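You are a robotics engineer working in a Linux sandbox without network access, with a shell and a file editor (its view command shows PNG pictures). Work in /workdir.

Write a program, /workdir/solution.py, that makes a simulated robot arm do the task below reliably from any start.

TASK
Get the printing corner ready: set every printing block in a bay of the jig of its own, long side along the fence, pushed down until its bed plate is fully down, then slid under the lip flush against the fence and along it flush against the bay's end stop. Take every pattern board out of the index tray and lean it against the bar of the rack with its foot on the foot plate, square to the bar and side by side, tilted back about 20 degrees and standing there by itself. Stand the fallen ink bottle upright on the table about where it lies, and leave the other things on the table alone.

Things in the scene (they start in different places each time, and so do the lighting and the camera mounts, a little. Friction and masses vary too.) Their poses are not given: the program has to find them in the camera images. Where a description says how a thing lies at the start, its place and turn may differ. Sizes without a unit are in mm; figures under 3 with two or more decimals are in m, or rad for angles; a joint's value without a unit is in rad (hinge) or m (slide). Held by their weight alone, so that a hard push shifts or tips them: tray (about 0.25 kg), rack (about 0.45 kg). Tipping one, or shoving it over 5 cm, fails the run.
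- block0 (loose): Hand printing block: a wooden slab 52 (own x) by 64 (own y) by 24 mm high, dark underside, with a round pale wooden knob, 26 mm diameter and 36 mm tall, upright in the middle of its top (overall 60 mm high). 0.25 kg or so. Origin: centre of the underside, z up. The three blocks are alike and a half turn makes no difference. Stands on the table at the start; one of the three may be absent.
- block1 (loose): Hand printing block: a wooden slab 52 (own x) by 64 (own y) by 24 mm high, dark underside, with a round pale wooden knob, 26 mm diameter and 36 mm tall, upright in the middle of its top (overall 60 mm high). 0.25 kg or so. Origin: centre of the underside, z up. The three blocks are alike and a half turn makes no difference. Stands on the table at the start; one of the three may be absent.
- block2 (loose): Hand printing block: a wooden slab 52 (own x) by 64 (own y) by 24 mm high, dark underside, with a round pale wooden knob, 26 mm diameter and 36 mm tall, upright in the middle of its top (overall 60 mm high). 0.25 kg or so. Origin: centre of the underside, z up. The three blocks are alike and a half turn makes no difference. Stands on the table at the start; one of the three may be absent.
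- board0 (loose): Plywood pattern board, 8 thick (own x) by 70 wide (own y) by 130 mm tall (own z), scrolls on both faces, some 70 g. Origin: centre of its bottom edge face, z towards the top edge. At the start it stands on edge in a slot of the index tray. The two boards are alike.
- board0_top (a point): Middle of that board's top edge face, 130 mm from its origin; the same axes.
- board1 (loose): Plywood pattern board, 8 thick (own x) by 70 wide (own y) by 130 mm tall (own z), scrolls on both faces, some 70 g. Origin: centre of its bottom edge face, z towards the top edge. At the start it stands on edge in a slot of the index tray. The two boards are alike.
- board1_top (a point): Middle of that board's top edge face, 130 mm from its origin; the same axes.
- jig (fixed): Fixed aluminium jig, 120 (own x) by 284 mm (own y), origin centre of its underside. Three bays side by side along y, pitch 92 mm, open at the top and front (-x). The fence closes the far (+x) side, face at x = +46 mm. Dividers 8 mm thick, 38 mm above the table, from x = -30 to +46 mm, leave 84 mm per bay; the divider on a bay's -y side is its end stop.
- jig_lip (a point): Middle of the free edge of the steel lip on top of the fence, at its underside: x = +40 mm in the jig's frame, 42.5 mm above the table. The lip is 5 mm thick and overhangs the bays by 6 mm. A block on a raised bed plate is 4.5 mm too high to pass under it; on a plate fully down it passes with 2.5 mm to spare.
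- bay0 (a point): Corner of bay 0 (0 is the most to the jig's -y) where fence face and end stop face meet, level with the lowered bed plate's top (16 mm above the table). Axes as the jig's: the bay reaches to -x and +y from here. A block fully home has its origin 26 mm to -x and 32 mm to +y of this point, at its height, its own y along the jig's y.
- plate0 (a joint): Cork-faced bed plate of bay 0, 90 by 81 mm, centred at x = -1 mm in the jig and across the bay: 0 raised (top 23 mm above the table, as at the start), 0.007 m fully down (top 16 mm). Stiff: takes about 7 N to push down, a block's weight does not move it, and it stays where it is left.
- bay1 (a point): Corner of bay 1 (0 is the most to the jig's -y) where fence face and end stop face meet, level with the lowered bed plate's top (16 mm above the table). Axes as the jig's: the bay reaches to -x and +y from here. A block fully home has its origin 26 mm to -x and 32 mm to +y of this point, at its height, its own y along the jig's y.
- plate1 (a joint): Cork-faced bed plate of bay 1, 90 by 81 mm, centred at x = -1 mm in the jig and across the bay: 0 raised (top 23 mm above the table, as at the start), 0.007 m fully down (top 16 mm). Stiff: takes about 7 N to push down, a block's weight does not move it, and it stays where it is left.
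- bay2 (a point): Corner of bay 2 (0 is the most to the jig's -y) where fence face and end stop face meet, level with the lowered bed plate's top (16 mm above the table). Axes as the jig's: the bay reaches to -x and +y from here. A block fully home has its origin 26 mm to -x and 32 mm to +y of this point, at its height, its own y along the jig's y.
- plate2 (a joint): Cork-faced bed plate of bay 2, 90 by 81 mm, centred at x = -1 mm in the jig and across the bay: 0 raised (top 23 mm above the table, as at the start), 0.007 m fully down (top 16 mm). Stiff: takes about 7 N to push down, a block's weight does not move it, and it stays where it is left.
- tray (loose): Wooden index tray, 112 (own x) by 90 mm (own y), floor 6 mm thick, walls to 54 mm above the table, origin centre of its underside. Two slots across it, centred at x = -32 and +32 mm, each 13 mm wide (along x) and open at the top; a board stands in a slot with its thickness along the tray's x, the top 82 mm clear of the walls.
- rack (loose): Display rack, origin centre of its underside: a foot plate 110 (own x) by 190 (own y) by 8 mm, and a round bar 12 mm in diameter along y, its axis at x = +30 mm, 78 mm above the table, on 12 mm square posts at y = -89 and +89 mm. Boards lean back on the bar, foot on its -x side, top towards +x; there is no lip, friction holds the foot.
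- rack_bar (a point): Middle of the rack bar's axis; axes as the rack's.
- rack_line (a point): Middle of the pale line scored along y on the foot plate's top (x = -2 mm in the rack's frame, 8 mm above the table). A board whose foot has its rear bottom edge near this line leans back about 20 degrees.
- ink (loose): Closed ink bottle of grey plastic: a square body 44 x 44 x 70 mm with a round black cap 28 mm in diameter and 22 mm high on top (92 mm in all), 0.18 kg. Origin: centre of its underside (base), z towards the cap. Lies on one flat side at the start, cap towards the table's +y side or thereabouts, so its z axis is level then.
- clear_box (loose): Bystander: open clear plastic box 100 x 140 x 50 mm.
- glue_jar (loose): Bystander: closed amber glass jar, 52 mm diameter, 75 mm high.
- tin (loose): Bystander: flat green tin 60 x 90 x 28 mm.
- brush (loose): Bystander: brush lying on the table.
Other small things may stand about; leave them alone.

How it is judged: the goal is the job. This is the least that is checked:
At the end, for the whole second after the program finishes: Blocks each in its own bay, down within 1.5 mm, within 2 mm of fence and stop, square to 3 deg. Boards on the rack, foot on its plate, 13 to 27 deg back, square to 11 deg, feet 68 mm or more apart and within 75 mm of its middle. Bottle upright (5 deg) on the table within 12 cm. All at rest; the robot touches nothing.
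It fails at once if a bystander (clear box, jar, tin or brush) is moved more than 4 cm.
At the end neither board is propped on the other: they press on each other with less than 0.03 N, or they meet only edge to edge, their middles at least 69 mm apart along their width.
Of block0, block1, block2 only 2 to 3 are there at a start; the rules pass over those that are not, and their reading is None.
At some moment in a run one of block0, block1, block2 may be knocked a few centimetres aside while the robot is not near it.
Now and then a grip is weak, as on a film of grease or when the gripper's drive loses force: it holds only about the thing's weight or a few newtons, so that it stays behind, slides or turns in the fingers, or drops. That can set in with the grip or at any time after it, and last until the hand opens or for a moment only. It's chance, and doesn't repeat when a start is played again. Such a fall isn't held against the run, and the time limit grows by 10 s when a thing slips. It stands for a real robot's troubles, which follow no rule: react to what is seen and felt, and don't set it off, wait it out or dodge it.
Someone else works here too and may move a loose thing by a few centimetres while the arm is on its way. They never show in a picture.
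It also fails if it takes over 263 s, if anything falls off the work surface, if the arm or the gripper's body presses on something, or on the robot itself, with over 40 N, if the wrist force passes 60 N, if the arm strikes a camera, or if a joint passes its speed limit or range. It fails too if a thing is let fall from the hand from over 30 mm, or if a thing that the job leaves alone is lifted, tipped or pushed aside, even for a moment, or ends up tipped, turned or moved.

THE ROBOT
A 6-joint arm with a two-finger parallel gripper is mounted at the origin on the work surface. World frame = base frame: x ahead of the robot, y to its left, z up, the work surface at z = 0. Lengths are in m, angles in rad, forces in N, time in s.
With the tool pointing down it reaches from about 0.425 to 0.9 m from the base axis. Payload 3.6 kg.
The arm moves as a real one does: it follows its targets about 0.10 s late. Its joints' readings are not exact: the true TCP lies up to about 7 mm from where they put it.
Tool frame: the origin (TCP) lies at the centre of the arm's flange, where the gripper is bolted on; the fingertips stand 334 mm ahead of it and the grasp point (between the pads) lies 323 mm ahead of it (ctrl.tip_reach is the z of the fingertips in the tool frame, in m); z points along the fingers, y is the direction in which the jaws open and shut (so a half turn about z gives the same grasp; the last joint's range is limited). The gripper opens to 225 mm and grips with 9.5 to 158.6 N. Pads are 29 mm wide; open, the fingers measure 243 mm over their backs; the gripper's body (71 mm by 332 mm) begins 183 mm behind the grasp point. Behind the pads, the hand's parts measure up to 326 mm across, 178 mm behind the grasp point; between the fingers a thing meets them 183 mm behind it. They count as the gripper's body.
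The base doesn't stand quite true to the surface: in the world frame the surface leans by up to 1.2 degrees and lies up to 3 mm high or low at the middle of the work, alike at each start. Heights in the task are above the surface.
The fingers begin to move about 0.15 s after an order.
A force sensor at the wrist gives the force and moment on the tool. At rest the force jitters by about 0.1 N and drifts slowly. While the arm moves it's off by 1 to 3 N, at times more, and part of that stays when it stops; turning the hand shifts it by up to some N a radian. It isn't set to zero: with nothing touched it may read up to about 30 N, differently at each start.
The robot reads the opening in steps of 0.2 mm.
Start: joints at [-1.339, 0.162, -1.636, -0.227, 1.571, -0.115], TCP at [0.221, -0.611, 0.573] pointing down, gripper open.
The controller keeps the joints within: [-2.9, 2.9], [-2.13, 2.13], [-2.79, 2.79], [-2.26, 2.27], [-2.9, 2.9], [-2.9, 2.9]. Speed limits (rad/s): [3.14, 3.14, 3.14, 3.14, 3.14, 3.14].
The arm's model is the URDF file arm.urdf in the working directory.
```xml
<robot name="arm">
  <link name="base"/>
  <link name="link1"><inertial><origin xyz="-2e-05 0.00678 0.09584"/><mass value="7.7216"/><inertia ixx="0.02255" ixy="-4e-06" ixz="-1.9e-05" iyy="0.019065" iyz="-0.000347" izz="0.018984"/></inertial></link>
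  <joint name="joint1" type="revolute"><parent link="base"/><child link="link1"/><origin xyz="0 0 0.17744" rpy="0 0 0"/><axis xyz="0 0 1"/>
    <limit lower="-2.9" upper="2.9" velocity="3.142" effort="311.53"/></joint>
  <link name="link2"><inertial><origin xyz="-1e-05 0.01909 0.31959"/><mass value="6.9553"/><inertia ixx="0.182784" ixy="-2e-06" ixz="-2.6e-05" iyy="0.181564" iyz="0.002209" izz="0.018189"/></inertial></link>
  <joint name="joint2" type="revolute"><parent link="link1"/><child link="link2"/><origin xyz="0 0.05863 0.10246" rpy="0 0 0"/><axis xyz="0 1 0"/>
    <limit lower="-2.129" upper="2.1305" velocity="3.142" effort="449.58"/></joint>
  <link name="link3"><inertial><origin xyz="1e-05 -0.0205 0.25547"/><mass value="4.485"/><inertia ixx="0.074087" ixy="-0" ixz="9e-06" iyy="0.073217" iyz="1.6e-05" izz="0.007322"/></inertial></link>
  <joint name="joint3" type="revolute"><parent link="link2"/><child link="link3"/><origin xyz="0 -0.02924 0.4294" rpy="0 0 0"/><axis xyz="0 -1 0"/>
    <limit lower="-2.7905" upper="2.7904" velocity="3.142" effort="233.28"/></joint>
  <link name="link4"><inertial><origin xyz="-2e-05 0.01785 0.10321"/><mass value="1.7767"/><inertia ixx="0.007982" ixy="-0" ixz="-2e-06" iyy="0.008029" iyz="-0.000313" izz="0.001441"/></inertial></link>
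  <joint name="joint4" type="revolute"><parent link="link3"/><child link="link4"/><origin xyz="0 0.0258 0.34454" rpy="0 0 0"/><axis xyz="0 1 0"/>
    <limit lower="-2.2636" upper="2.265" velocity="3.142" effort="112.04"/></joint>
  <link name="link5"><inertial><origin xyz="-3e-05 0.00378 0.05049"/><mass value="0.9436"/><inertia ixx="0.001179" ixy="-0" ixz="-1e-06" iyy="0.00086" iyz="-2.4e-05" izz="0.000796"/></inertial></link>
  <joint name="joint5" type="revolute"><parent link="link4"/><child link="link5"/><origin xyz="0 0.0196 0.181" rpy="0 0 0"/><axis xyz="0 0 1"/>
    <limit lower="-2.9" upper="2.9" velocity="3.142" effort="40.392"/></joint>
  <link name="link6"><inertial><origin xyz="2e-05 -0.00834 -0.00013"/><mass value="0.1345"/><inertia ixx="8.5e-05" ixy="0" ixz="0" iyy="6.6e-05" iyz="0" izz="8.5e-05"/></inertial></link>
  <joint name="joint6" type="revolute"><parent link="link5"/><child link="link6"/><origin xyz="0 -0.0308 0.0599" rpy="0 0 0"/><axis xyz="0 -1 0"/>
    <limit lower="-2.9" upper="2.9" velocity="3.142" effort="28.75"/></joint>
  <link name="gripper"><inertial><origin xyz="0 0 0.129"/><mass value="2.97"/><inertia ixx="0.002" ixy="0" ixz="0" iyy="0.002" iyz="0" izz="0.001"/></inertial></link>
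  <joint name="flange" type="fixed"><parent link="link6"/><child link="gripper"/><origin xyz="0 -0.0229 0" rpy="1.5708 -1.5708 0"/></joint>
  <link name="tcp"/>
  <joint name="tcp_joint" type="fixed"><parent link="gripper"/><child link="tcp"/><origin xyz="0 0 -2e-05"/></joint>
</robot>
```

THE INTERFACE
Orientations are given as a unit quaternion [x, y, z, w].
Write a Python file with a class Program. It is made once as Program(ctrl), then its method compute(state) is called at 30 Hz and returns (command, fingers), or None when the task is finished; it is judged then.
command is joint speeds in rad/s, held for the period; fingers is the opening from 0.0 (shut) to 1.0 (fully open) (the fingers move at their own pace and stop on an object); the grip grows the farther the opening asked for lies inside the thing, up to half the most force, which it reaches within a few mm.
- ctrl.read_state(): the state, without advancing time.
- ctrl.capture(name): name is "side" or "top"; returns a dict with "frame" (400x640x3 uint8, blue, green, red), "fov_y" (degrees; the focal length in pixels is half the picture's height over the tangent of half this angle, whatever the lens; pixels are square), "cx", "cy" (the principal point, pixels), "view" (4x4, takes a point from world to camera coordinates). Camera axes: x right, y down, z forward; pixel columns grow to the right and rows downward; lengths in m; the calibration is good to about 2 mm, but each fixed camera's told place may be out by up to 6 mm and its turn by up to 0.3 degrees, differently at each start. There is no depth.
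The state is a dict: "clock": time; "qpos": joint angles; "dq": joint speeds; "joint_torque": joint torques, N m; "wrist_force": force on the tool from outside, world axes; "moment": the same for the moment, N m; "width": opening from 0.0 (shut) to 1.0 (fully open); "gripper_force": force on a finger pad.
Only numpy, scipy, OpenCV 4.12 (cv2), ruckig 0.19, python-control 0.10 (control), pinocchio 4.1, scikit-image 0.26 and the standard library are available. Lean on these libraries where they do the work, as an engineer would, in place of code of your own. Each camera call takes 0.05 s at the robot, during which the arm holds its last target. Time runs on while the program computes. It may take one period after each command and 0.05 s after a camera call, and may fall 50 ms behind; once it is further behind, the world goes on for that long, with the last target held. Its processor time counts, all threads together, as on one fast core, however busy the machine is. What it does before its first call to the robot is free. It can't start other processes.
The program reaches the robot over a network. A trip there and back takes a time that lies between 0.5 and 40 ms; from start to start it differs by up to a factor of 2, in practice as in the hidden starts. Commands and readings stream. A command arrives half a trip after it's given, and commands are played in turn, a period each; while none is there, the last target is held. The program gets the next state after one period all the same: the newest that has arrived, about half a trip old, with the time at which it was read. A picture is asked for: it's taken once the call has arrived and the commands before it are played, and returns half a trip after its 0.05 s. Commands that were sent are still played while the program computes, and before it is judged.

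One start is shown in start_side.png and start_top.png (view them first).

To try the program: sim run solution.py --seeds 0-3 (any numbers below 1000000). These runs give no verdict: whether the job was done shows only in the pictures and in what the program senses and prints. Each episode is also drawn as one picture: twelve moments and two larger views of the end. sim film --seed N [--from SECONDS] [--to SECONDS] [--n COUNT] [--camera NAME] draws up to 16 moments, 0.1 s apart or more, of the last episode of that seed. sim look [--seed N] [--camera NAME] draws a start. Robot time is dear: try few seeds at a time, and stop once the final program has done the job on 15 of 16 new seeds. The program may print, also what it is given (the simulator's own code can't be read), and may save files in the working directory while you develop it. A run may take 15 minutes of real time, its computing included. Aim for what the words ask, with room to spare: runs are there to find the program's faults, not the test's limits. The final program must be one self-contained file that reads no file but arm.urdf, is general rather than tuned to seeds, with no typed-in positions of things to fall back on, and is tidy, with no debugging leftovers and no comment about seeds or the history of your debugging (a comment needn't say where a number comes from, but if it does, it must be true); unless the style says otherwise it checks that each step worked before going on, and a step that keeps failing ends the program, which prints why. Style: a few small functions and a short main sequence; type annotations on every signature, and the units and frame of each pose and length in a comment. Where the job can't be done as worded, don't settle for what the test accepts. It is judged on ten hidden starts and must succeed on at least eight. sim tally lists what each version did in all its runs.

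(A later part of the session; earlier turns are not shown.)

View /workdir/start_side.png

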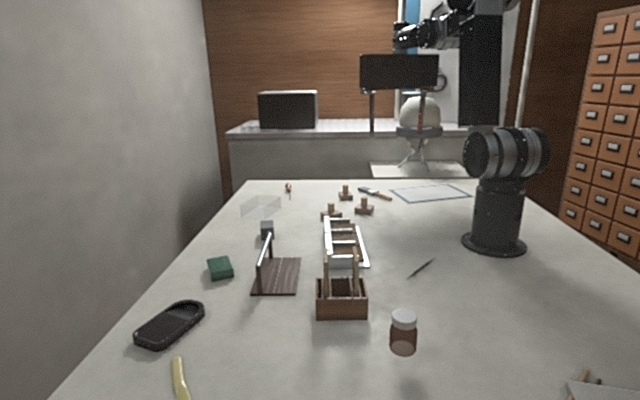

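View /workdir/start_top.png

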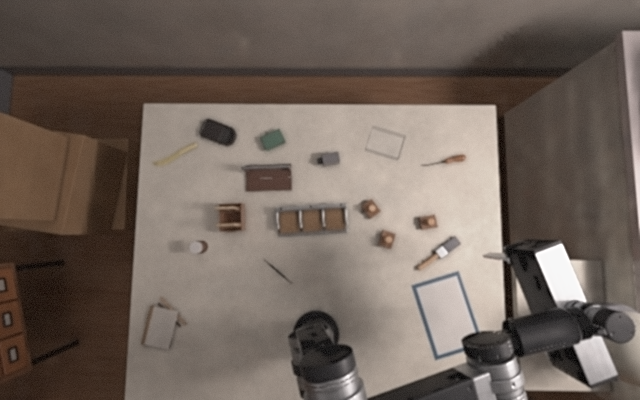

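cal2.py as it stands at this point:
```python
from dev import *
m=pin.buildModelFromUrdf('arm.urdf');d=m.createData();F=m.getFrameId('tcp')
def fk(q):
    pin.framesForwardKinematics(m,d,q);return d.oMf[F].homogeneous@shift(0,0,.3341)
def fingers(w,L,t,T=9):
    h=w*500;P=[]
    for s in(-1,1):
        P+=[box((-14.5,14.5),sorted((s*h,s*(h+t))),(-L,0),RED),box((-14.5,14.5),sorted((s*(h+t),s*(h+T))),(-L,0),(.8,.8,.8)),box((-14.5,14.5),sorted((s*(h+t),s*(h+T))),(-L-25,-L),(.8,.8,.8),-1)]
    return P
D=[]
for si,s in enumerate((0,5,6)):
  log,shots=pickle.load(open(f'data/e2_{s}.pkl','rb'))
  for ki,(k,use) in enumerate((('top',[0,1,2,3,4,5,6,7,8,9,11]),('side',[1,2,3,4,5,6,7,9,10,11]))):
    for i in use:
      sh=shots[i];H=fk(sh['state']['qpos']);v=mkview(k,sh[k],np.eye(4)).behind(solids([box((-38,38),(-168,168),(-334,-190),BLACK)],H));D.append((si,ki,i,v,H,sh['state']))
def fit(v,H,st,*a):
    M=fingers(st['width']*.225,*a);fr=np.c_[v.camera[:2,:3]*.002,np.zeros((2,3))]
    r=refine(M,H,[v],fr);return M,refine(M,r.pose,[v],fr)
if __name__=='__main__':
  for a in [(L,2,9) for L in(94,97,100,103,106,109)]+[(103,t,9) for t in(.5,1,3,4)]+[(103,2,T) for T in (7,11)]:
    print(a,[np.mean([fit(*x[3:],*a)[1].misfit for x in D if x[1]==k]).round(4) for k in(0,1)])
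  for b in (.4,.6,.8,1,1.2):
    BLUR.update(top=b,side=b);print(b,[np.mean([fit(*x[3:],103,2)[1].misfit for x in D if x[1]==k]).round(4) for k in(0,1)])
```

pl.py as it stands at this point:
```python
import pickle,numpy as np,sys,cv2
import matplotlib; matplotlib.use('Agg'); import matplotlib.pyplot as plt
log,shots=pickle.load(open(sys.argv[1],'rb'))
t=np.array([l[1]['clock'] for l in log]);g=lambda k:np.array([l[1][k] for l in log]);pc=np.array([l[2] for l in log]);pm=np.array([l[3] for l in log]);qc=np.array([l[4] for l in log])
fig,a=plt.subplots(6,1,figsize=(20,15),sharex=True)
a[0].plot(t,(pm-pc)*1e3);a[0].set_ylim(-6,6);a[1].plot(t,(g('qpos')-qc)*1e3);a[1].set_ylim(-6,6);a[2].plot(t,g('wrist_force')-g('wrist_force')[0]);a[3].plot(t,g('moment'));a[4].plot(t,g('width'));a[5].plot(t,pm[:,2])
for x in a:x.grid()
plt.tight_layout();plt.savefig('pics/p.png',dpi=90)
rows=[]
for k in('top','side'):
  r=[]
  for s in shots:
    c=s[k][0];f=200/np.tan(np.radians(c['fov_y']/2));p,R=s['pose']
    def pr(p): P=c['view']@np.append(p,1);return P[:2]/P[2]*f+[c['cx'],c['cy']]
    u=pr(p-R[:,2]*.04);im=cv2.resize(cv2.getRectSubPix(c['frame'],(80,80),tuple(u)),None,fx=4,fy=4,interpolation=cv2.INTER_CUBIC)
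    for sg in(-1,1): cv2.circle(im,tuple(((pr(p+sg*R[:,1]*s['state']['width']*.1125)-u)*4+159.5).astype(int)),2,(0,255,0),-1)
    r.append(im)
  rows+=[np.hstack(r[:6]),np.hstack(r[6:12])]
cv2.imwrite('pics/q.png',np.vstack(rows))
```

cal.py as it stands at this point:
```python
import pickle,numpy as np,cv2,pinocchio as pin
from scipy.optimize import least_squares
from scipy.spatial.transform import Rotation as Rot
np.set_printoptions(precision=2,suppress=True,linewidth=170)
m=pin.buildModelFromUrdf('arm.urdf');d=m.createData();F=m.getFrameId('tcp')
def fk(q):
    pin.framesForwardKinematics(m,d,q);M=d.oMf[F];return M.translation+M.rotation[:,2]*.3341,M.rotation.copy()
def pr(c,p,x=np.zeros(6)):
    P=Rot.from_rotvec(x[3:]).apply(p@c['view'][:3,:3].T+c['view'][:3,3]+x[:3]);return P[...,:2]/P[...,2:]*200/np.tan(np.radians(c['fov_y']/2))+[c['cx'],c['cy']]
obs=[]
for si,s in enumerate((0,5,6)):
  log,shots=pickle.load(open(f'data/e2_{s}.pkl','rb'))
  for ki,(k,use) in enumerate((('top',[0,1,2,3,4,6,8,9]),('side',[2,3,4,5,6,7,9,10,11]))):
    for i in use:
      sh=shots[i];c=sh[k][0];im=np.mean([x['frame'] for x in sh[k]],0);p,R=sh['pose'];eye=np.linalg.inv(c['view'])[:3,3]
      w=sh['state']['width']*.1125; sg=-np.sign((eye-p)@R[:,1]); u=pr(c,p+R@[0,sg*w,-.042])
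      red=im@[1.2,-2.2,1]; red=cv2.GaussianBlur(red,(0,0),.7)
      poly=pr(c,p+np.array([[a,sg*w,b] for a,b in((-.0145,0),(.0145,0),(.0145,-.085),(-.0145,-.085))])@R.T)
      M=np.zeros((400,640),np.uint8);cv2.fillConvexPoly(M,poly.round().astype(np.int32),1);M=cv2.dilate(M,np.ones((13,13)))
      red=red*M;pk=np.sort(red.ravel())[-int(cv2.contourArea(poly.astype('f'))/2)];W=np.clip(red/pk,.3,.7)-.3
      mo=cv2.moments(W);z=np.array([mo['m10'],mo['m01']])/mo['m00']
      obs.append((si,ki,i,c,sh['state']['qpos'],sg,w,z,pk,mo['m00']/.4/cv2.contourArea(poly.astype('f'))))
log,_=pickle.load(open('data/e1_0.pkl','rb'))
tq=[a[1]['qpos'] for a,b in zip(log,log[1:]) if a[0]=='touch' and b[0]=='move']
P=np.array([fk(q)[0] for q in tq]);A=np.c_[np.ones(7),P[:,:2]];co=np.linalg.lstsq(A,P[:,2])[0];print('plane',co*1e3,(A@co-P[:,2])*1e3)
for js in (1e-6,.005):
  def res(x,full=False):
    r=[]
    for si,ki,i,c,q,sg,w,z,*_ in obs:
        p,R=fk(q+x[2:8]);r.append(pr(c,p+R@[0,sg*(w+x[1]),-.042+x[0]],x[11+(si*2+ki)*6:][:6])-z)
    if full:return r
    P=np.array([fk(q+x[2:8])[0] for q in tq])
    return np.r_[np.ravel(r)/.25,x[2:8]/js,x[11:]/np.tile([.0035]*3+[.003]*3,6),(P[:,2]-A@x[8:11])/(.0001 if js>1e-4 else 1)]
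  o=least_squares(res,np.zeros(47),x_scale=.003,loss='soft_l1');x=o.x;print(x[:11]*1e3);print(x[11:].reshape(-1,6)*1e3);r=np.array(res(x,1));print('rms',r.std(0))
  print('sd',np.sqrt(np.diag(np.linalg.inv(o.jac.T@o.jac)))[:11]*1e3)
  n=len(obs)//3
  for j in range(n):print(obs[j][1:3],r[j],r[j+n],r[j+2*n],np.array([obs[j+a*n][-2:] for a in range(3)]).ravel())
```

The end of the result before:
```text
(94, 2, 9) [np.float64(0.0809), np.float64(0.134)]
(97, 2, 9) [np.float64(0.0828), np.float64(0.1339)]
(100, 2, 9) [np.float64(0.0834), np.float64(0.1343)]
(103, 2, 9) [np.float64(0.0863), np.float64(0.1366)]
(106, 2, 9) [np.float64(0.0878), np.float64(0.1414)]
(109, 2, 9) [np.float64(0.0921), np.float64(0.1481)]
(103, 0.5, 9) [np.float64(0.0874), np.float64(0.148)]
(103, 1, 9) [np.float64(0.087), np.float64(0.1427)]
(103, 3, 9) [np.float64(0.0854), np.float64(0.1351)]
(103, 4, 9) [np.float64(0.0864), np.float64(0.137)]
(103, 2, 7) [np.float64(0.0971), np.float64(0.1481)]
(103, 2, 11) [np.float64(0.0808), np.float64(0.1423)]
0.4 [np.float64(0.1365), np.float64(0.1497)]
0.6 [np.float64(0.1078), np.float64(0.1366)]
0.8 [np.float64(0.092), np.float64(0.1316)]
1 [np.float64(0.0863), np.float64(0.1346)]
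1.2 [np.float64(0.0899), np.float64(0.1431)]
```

```bash
cd /workdir; sed -i 's/"side": 0.6/"side": 0.7/' src/c_vision.py; cat > cal3.py <<'E'
from cal2 import *
for L in (85,88,91,94,97): print(L,[np.mean([fit(*x[3:],L,3)[1].misfit for x in D if x[1]==k]).round(4) for k in(0,1)])
obs=[];ims=[]
for si,ki,i,v,H,st in D:
    M,r=fit(v,H,st,95,3);sg=-np.sign((v.eye-H[:3,3])@H[:3,1]);pt=[0,sg*st['width']*.1125,-.04]
    obs.append((si,ki,i,v,st['qpos'],pt,v.project(carry(r.pose,pt)),r.score))
    if si==1: ims.append(overlay(v,M,r.pose,300,f'{i} {r.score:.2f}'))
sheet(ims,6,'pics/q.png')
log,_=pickle.load(open('data/e1_0.pkl','rb'))
tq=[a[1]['qpos'] for a,b in zip(log,log[1:]) if a[0]=='touch' and b[0]=='move']
P=np.array([fk(q)[:3,3] for q in tq]);A=np.c_[np.ones(7),P[:,:2]]
for js in (1e-6,.005):
  def res(x,full=False):
    r=[replace(v,camera=nudge(np.eye(4),x[9+(si*2+ki)*6:][:6])@v.camera).project(carry(fk(q+x[:6]),pt))-z for si,ki,i,v,q,pt,z,_ in obs]
    if full:return r
    P=np.array([fk(q+x[:6])[:3,3] for q in tq])
    return np.r_[np.ravel(r)/.25,x[:6]/js,x[9:]/np.tile([.0035]*3+[.003]*3,6),(P[:,2]-A@x[6:9])/(.0002 if js>1e-4 else 1)]
  o=least_squares(res,np.zeros(45),x_scale=.003,loss='soft_l1');x=o.x;print(x[:9]*1e3);print(x[9:].reshape(-1,6)*1e3);r=np.array(res(x,1));print('rms',r.std(0),o.fun[-7:]*.2)
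  print('sd',np.sqrt(np.diag(np.linalg.inv(o.jac.T@o.jac)))[:9]*1e3)
  n=len(obs)//3
  for j in range(n):print(obs[j][1:3],r[j],r[j+n],r[j+2*n],np.array([obs[j+a*n][-1] for a in range(3)]))
E
python cal3.py
```

View /workdir/pics/q.png

```text
85 [np.float64(0.0814), np.float64(0.1336)]
88 [np.float64(0.0818), np.float64(0.136)]
91 [np.float64(0.0809), np.float64(0.1309)]
94 [np.float64(0.081), np.float64(0.1298)]
97 [np.float64(0.0819), np.float64(0.1291)]
[ 0.   -0.    0.   -0.    0.   -0.   -8.83  6.32 -1.58]
[[  2.11  -3.69 -15.36   2.05  -2.78   0.11]
 [ -0.1    0.69  -3.04   1.84  -1.19  -0.15]
 [  1.2   -0.07 -11.46   0.15  -1.24   0.82]
 [  1.64  -0.35  -2.06   4.35  -2.72   5.33]
 [  1.87   0.14 -14.58  -0.1    0.04  -7.28]
 [  3.83   0.65  -6.46   7.03  -3.05   1.8 ]]
rms [0.57 0.52] [-0.  0.  0.  0.  0. -0. -0.]
sd [   0.      0.      0.      0.      0.      0.   1263.67 2199.31 1041.83]
(0, 0) [0.09 0.32] [0.07 0.2 ] [0.07 0.24] [0.83 0.77 0.8 ]
(0, 1) [ 0.04 -0.01] [-0.04  0.03] [0.11 0.09] [0.87 0.94 0.85]
(0, 2) [ 0.05 -0.44] [ 0.14 -0.45] [-0.28 -0.19] [0.77 0.75 0.75]
(0, 3) [-1.19  1.25] [-0.34  0.16] [-0.01  0.15] [0.75 0.71 0.85]
(0, 4) [-0.62 -0.07] [-0.57 -0.24] [-0.45  0.07] [0.68 0.61 0.7 ]
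(0, 5) [-0.42 -0.11] [-0.39  0.15] [-0.41 -0.09] [0.92 0.92 0.87]
(0, 6) [ 1.35 -0.12] [ 0.93 -0.39] [0.27 0.  ] [0.53 0.48 0.57]
(0, 7) [ 0.83 -0.15] [ 1.   -0.43] [ 0.86 -0.4 ] [0.66 0.62 0.9 ]
(0, 8) [0.64 0.14] [0.53 0.11] [0.18 0.23] [0.81 0.79 0.72]
(0, 9) [-0.04 -0.18] [-0.03  0.02] [-0.07 -0.03] [0.75 0.8  0.74]
(0, 11) [-0.41  1.21] [-0.69  1.21] [-0.1  -0.22] [0.87 0.66 0.71]
(1, 1) [-0.17  0.12] [ 0.03 -0.1 ] [-0.63  0.32] [0.73 0.77 0.76]
(1, 2) [-0.14  0.33] [-0.21  1.75] [ 0.34 -0.51] [ 0.06  0.37 -0.12]
(1, 3) [ 0.42 -1.1 ] [ 0.57 -0.5 ] [0.13 0.19] [0.64 0.6  0.31]
(1, 4) [-0.13  0.04] [ 0.18 -0.57] [0.06 0.07] [0.5  0.26 0.34]
(1, 5) [ 0.42 -0.31] [-0.09  0.42] [ 0.01 -0.15] [0.81 0.47 0.73]
(1, 6) [-0.3  -0.46] [-0.51 -0.24] [-0.45 -0.17] [0.59 0.51 0.6 ]
(1, 7) [-0.01  0.15] [0.1 0.1] [0.05 0.42] [0.67 0.62 0.65]
(1, 9) [-1.39 -0.17] [-0.29 -0.94] [-1.02 -0.26] [0.58 0.51 0.68]
(1, 10) [0.3  0.23] [-0.03  0.38] [ 0.08 -0.15] [0.65 0.68 0.65]
(1, 11) [1.07 0.3 ] [1.66 1.78] [1.3  0.62] [0.64 0.61 0.62]
[-0.4  -3.66  5.65 -4.66  5.13 -4.34 -5.09 10.67 -1.13]
[[ 2.41 -1.07 -0.42  1.09 -3.43  2.28]
 [ 1.34  2.04 -1.03 -2.11  1.25 -2.54]
 [ 0.57  2.9   3.25 -0.81 -1.21  2.97]
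 [ 1.33  0.15  2.87  0.07  0.93  4.12]
 [ 0.74  3.57  0.7  -0.72  0.5  -4.99]
 [ 3.77  1.38 -3.85  2.56  0.84  0.42]]
rms [0.35 0.46] [-0.04  0.01 -0.01  0.08  0.02 -0.1   0.03]
sd [1.5  1.5  3.56 4.57 0.96 4.43 0.58 0.76 0.23]
(0, 0) [0.14 0.17] [0.16 0.2 ] [0.1  0.25] [0.83 0.77 0.8 ]
(0, 1) [ 0.07 -0.01] [0.02 0.13] [0.13 0.22] [0.87 0.94 0.85]
(0, 2) [ 0.05 -0.52] [ 0.15 -0.41] [-0.31 -0.14] [0.77 0.75 0.75]
(0, 3) [-0.88  0.5 ] [-0.08 -0.45] [ 0.26 -0.47] [0.75 0.71 0.85]
(0, 4) [-0.46 -0.23] [-0.44 -0.28] [-0.32  0.03] [0.68 0.61 0.7 ]
(0, 5) [-0.24 -0.22] [-0.22  0.14] [-0.25 -0.07] [0.92 0.92 0.87]
(0, 6) [1.16 0.03] [ 0.69 -0.12] [0.09 0.27] [0.53 0.48 0.57]
(0, 7) [0.63 0.12] [ 0.76 -0.04] [ 0.68 -0.  ] [0.66 0.62 0.9 ]
(0, 8) [0.3  0.09] [0.15 0.19] [-0.11  0.26] [0.81 0.79 0.72]
(0, 9) [-0.39 -0.39] [-0.44 -0.05] [-0.39 -0.16] [0.75 0.8  0.74]
(0, 11) [-0.12  0.31] [-0.45  0.44] [ 0.2  -0.99] [0.87 0.66 0.71]
(1, 1) [-0.03  0.02] [ 0.23 -0.16] [-0.24  0.25] [0.73 0.77 0.76]
(1, 2) [-0.06  0.49] [-0.09  1.96] [ 0.66 -0.3 ] [ 0.06  0.37 -0.12]
(1, 3) [ 0.06 -0.87] [ 0.07 -0.23] [-0.1   0.46] [0.64 0.6  0.31]
(1, 4) [-0.34  0.09] [ 0.02 -0.57] [0.03 0.08] [0.5  0.26 0.34]
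(1, 5) [ 0.25 -0.61] [-0.17  0.05] [ 0.04 -0.52] [0.81 0.47 0.73]
(1, 6) [-0.19 -0.27] [-0.39 -0.21] [-0.29 -0.11] [0.59 0.51 0.6 ]
(1, 7) [0.16 0.61] [0.18 0.43] [0.25 0.78] [0.67 0.62 0.65]
(1, 9) [-0.12 -0.  ] [ 0.06 -0.98] [-0.04 -0.11] [0.58 0.51 0.68]
(1, 10) [0.15 0.17] [-0.61  0.26] [-0.15 -0.25] [0.65 0.68 0.65]
(1, 11) [ 0.04 -0.07] [0.36 1.26] [0.2  0.15] [0.64 0.61 0.62]
```

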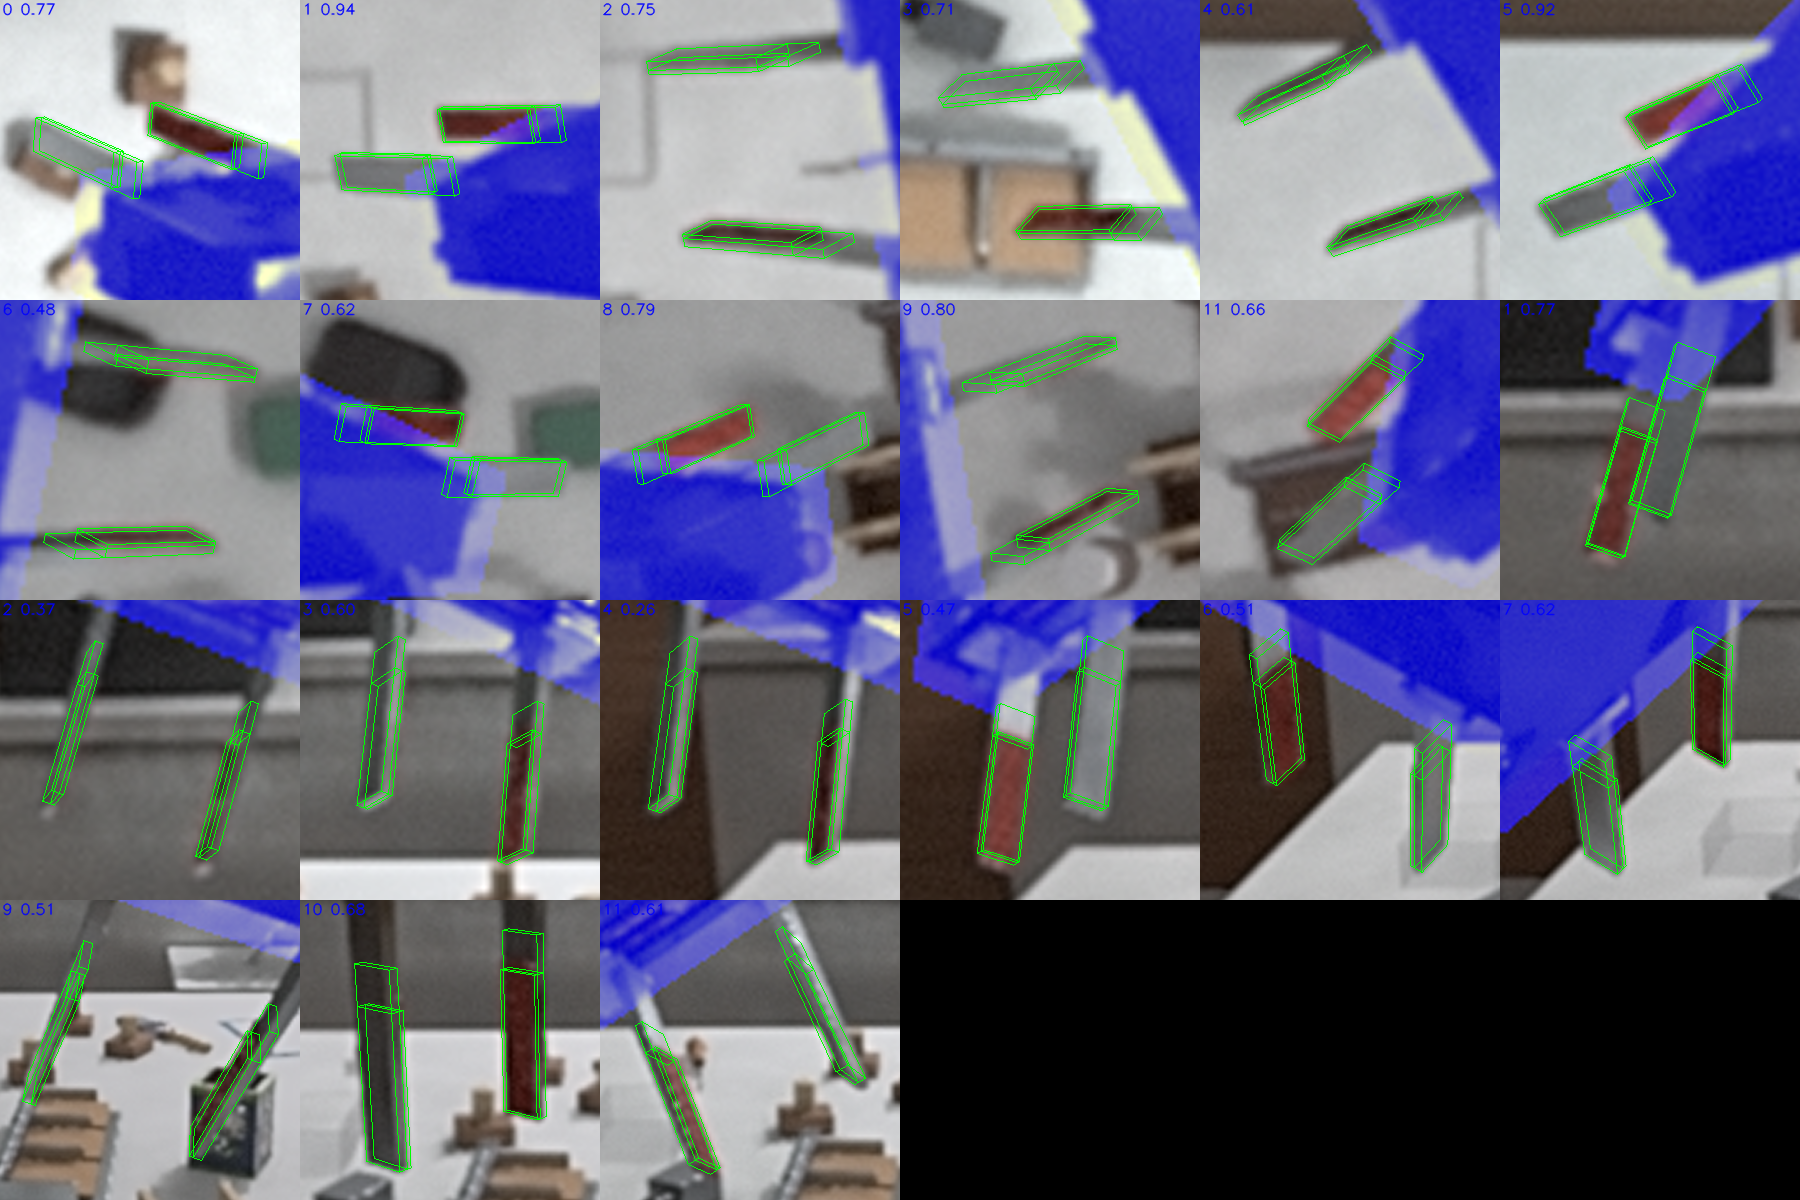

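```bash
cd /workdir; cat > cal4.py <<'E'
from cal2 import *
ims=[]
for s in (0,1):
  log,shots=pickle.load(open(f'data/e1_{s}.pkl','rb'))
  for i in (5,6,7):
    sh=shots[i];H=fk(sh['state']['qpos']);v=mkview('side',sh['side'],np.eye(4));M,r=fit(v,H,sh['state'],95,3);ims.append(overlay(v,M,r.pose,640))
sheet(ims,3,'pics/q.png')
tiles=[shift(.55,y) for y in(-.35,0,.35)];LY=shift(0,0,.022)@turn(-X*np.pi/2);P=[]
for s in range(24):
    d_=pickle.load(open(f'data/s{s}.pkl','rb'));top,side=mkview('top',d_['top'],np.eye(4)),mkview('side',d_['side'],np.eye(4));o=[]
    for k,M,g,n in(('jig',JIG,[p for t in tiles for p in spun(t,45*DEG,7.5*DEG)],1),('rack',RACK,[p for t in tiles for p in spun(t,60*DEG,10*DEG)],1),('tray',tray_with_boards([-.032,.032]),[p for t in tiles for p in spun(t,2,10*DEG)],1),('bot',BOTTLE,[p for t in tiles for p in spun(t@LY,2,15*DEG)],1),('blk',BLOCK,[p for t in tiles for p in spun(t,np.pi,15*DEG)],2)):
        f=find(M,g,[top],.27,n)
        for x in f:
            fr=np.array([[.002,0,0,0,0,0],[0,0,.002,0,0,0]]);r=refine(M,refine(M,x.pose,[side],fr).pose,[side],fr);e=r.pose[:3,3]-x.pose[:3,3]
            o.append(f'{k} {e[0]*1e3:5.1f} {e[2]*1e3:5.1f} {r.score:.2f}');P.append([*x.pose[:2,3],e[0],e[2]])
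        if k!='blk': top=top.behind(solids(M,f[0].pose))
    print(s,' | '.join(o))
P=np.array(P);A=np.c_[np.ones(len(P)),P[:,0]-.55,P[:,1]]
for c in(2,3):print(least_squares(lambda x:(A@x-P[:,c])/.003,np.zeros(3),loss='soft_l1').x*1e3)
E
python cal4.py
```

View /workdir/pics/q.png

```text
0 jig  -6.0   2.5 0.41 | rack  -6.0  -6.5 0.62 | tray  -6.1  -5.9 0.81 | bot  -4.7  -5.5 0.71 | blk  -3.8  -7.0 0.77 | blk  -1.4 -14.7 0.65
1 jig   7.8  -0.1 0.71 | rack   3.6   1.2 0.84 | tray   5.1  -2.9 0.66 | bot  -4.3  -1.8 0.44 | blk   5.0   1.7 0.92 | blk   2.9   0.7 0.91
2 jig  -4.7   5.1 0.45 | rack   1.0  -4.9 0.79 | tray   1.5 -10.2 0.87 | bot   1.9  -4.0 0.85 | blk   1.3  -9.9 0.74 | blk  -4.1  -7.0 0.79
3 jig   1.1  -1.2 0.52 | rack  -0.7  -3.0 0.59 | tray  -0.6  -5.3 0.81 | bot   1.0   2.1 0.79 | blk  -4.0   2.1 0.68 | blk  -2.7   3.2 0.76
4 jig   4.7   1.8 0.32 | rack   5.0   3.4 0.37 | tray   5.0 -10.2 0.77 | bot   8.4  -6.5 0.78 | blk  10.7  -7.5 0.41 | blk   9.4  -7.0 0.68
5 jig   3.2  -3.5 0.72 | rack  -0.2  -2.9 0.89 | tray  -0.6  -6.1 0.81 | bot   2.4  -2.8 0.87 | blk   4.0  -2.2 0.82 | blk  -0.8  -2.9 0.72
6 jig   2.0  -5.1 0.62 | rack   2.7  -1.8 0.73 | tray   3.3  -7.3 0.85 | bot   2.3   0.9 0.70 | blk  -0.4  -5.1 0.86 | blk  -2.1  -2.4 0.91
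7 jig   6.4  -2.7 0.53 | rack   4.0  -2.4 0.75 | tray   4.5  -7.0 0.83 | bot   5.5  -0.4 0.76 | blk   4.1  -2.2 0.84 | blk   1.7  -1.9 0.72
8 jig  -2.3   0.3 0.50 | rack  -4.4   2.2 0.85 | tray  -2.6  -1.6 0.73 | bot  -3.6   4.2 0.70 | blk  -3.6  -0.9 0.80 | blk  -1.9   0.8 0.79
9 jig   0.6   3.7 0.51 | rack  -3.6 -11.0 0.79 | tray  -4.2 -13.8 0.83 | bot  -4.9 -12.4 0.80 | blk   0.1 -13.3 0.67 | blk   2.7 -14.5 0.73
10 jig   0.3   4.2 0.38 | rack  -0.9  -6.6 0.45 | tray   0.4  -8.9 0.56 | bot   3.2  -6.6 0.73 | blk   3.3 -10.9 0.82 | blk   1.8  -9.6 0.77
11 jig  12.2  -0.3 0.48 | rack  14.5   1.0 0.57 | tray  12.8  -3.6 0.77 | bot  15.0   1.2 0.88 | blk  12.7  -1.6 0.40 | blk   1.1   0.9 0.36
12 jig   4.8  -0.1 0.56 | rack  -2.0  -0.2 0.88 | tray   2.7  -1.4 0.84 | bot   2.1   0.2 0.82 | blk   7.0   2.1 0.64 | blk   5.3   2.6 0.83
13 jig  -5.9  -0.7 0.71 | rack  -8.6   0.8 0.73 | tray  -4.9  -0.3 0.82 | bot  -8.5   0.6 0.86 | blk  -6.0  -0.8 0.83 | blk  -8.8  -0.4 0.77
14 jig   7.6  -0.0 0.72 | rack   4.8   1.5 0.82 | tray   7.1  -4.0 0.64 | bot   3.8   1.3 0.71 | blk   8.4  -0.2 0.73 | blk   4.5  -1.1 0.77
15 jig  -0.8  -4.8 0.63 | rack  -3.2  -2.0 0.93 | tray  -0.4  -6.0 0.83 | bot  -3.6  -3.2 0.88 | blk  -1.8  -2.9 0.93 | blk  -3.2  -3.1 0.91
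16 jig  10.6  -0.5 0.66 | rack   7.1  -1.5 0.89 | tray   5.7  -4.9 0.68 | bot   7.6   1.0 0.87 | blk   9.9   1.6 0.92 | blk   9.2   0.1 0.81
17 jig   8.0   5.3 0.62 | rack   4.3   6.4 0.67 | tray   6.9   0.7 0.66 | bot   6.5   7.6 0.77 | blk   6.2   4.1 0.85 | blk   8.2   5.4 0.74
18 jig   2.7  -8.0 0.67 | rack   1.0  -7.3 0.74 | tray  -0.8 -10.3 0.87 | bot   0.6  -7.0 0.86 | blk  -1.7  -9.1 0.81 | blk  -2.4  -7.6 0.85
19 jig   1.4   0.8 0.56 | rack   2.1   4.6 0.80 | tray   2.5  -3.5 0.58 | bot   2.7   4.1 0.83 | blk   0.4   1.4 0.72 | blk   3.2   2.5 0.74
20 jig   8.0  -3.5 0.43 | rack   6.1  -4.3 0.76 | tray   6.5  -5.9 0.80 | bot   6.2   0.2 0.78 | blk   7.0  -4.3 0.60 | blk   6.6  -3.3 0.77
21 jig  -9.2  -5.4 0.58 | rack -13.5  -0.7 0.83 | tray  -7.5  -5.5 0.73 | bot -11.7  -3.0 0.81 | blk  -9.7  -5.2 0.85 | blk -10.1  -5.3 0.78
22 jig   2.0  -4.8 0.64 | rack  -1.1  -2.0 0.81 | tray  -0.3  -4.6 0.77 | bot  -0.5  -3.1 0.82 | blk   1.7  -3.6 0.82 | blk   6.2  -5.6 0.79
23 jig   2.8  -5.1 0.55 | rack  -2.5  -4.8 0.70 | tray  -0.8  -6.5 0.80 | bot   1.7  -4.2 0.79 | blk   4.0  -4.6 0.87 | blk   5.6  -5.1 0.54
[ 1.56 -2.49 -1.21]
[-2.23  7.39 -2.15]
```

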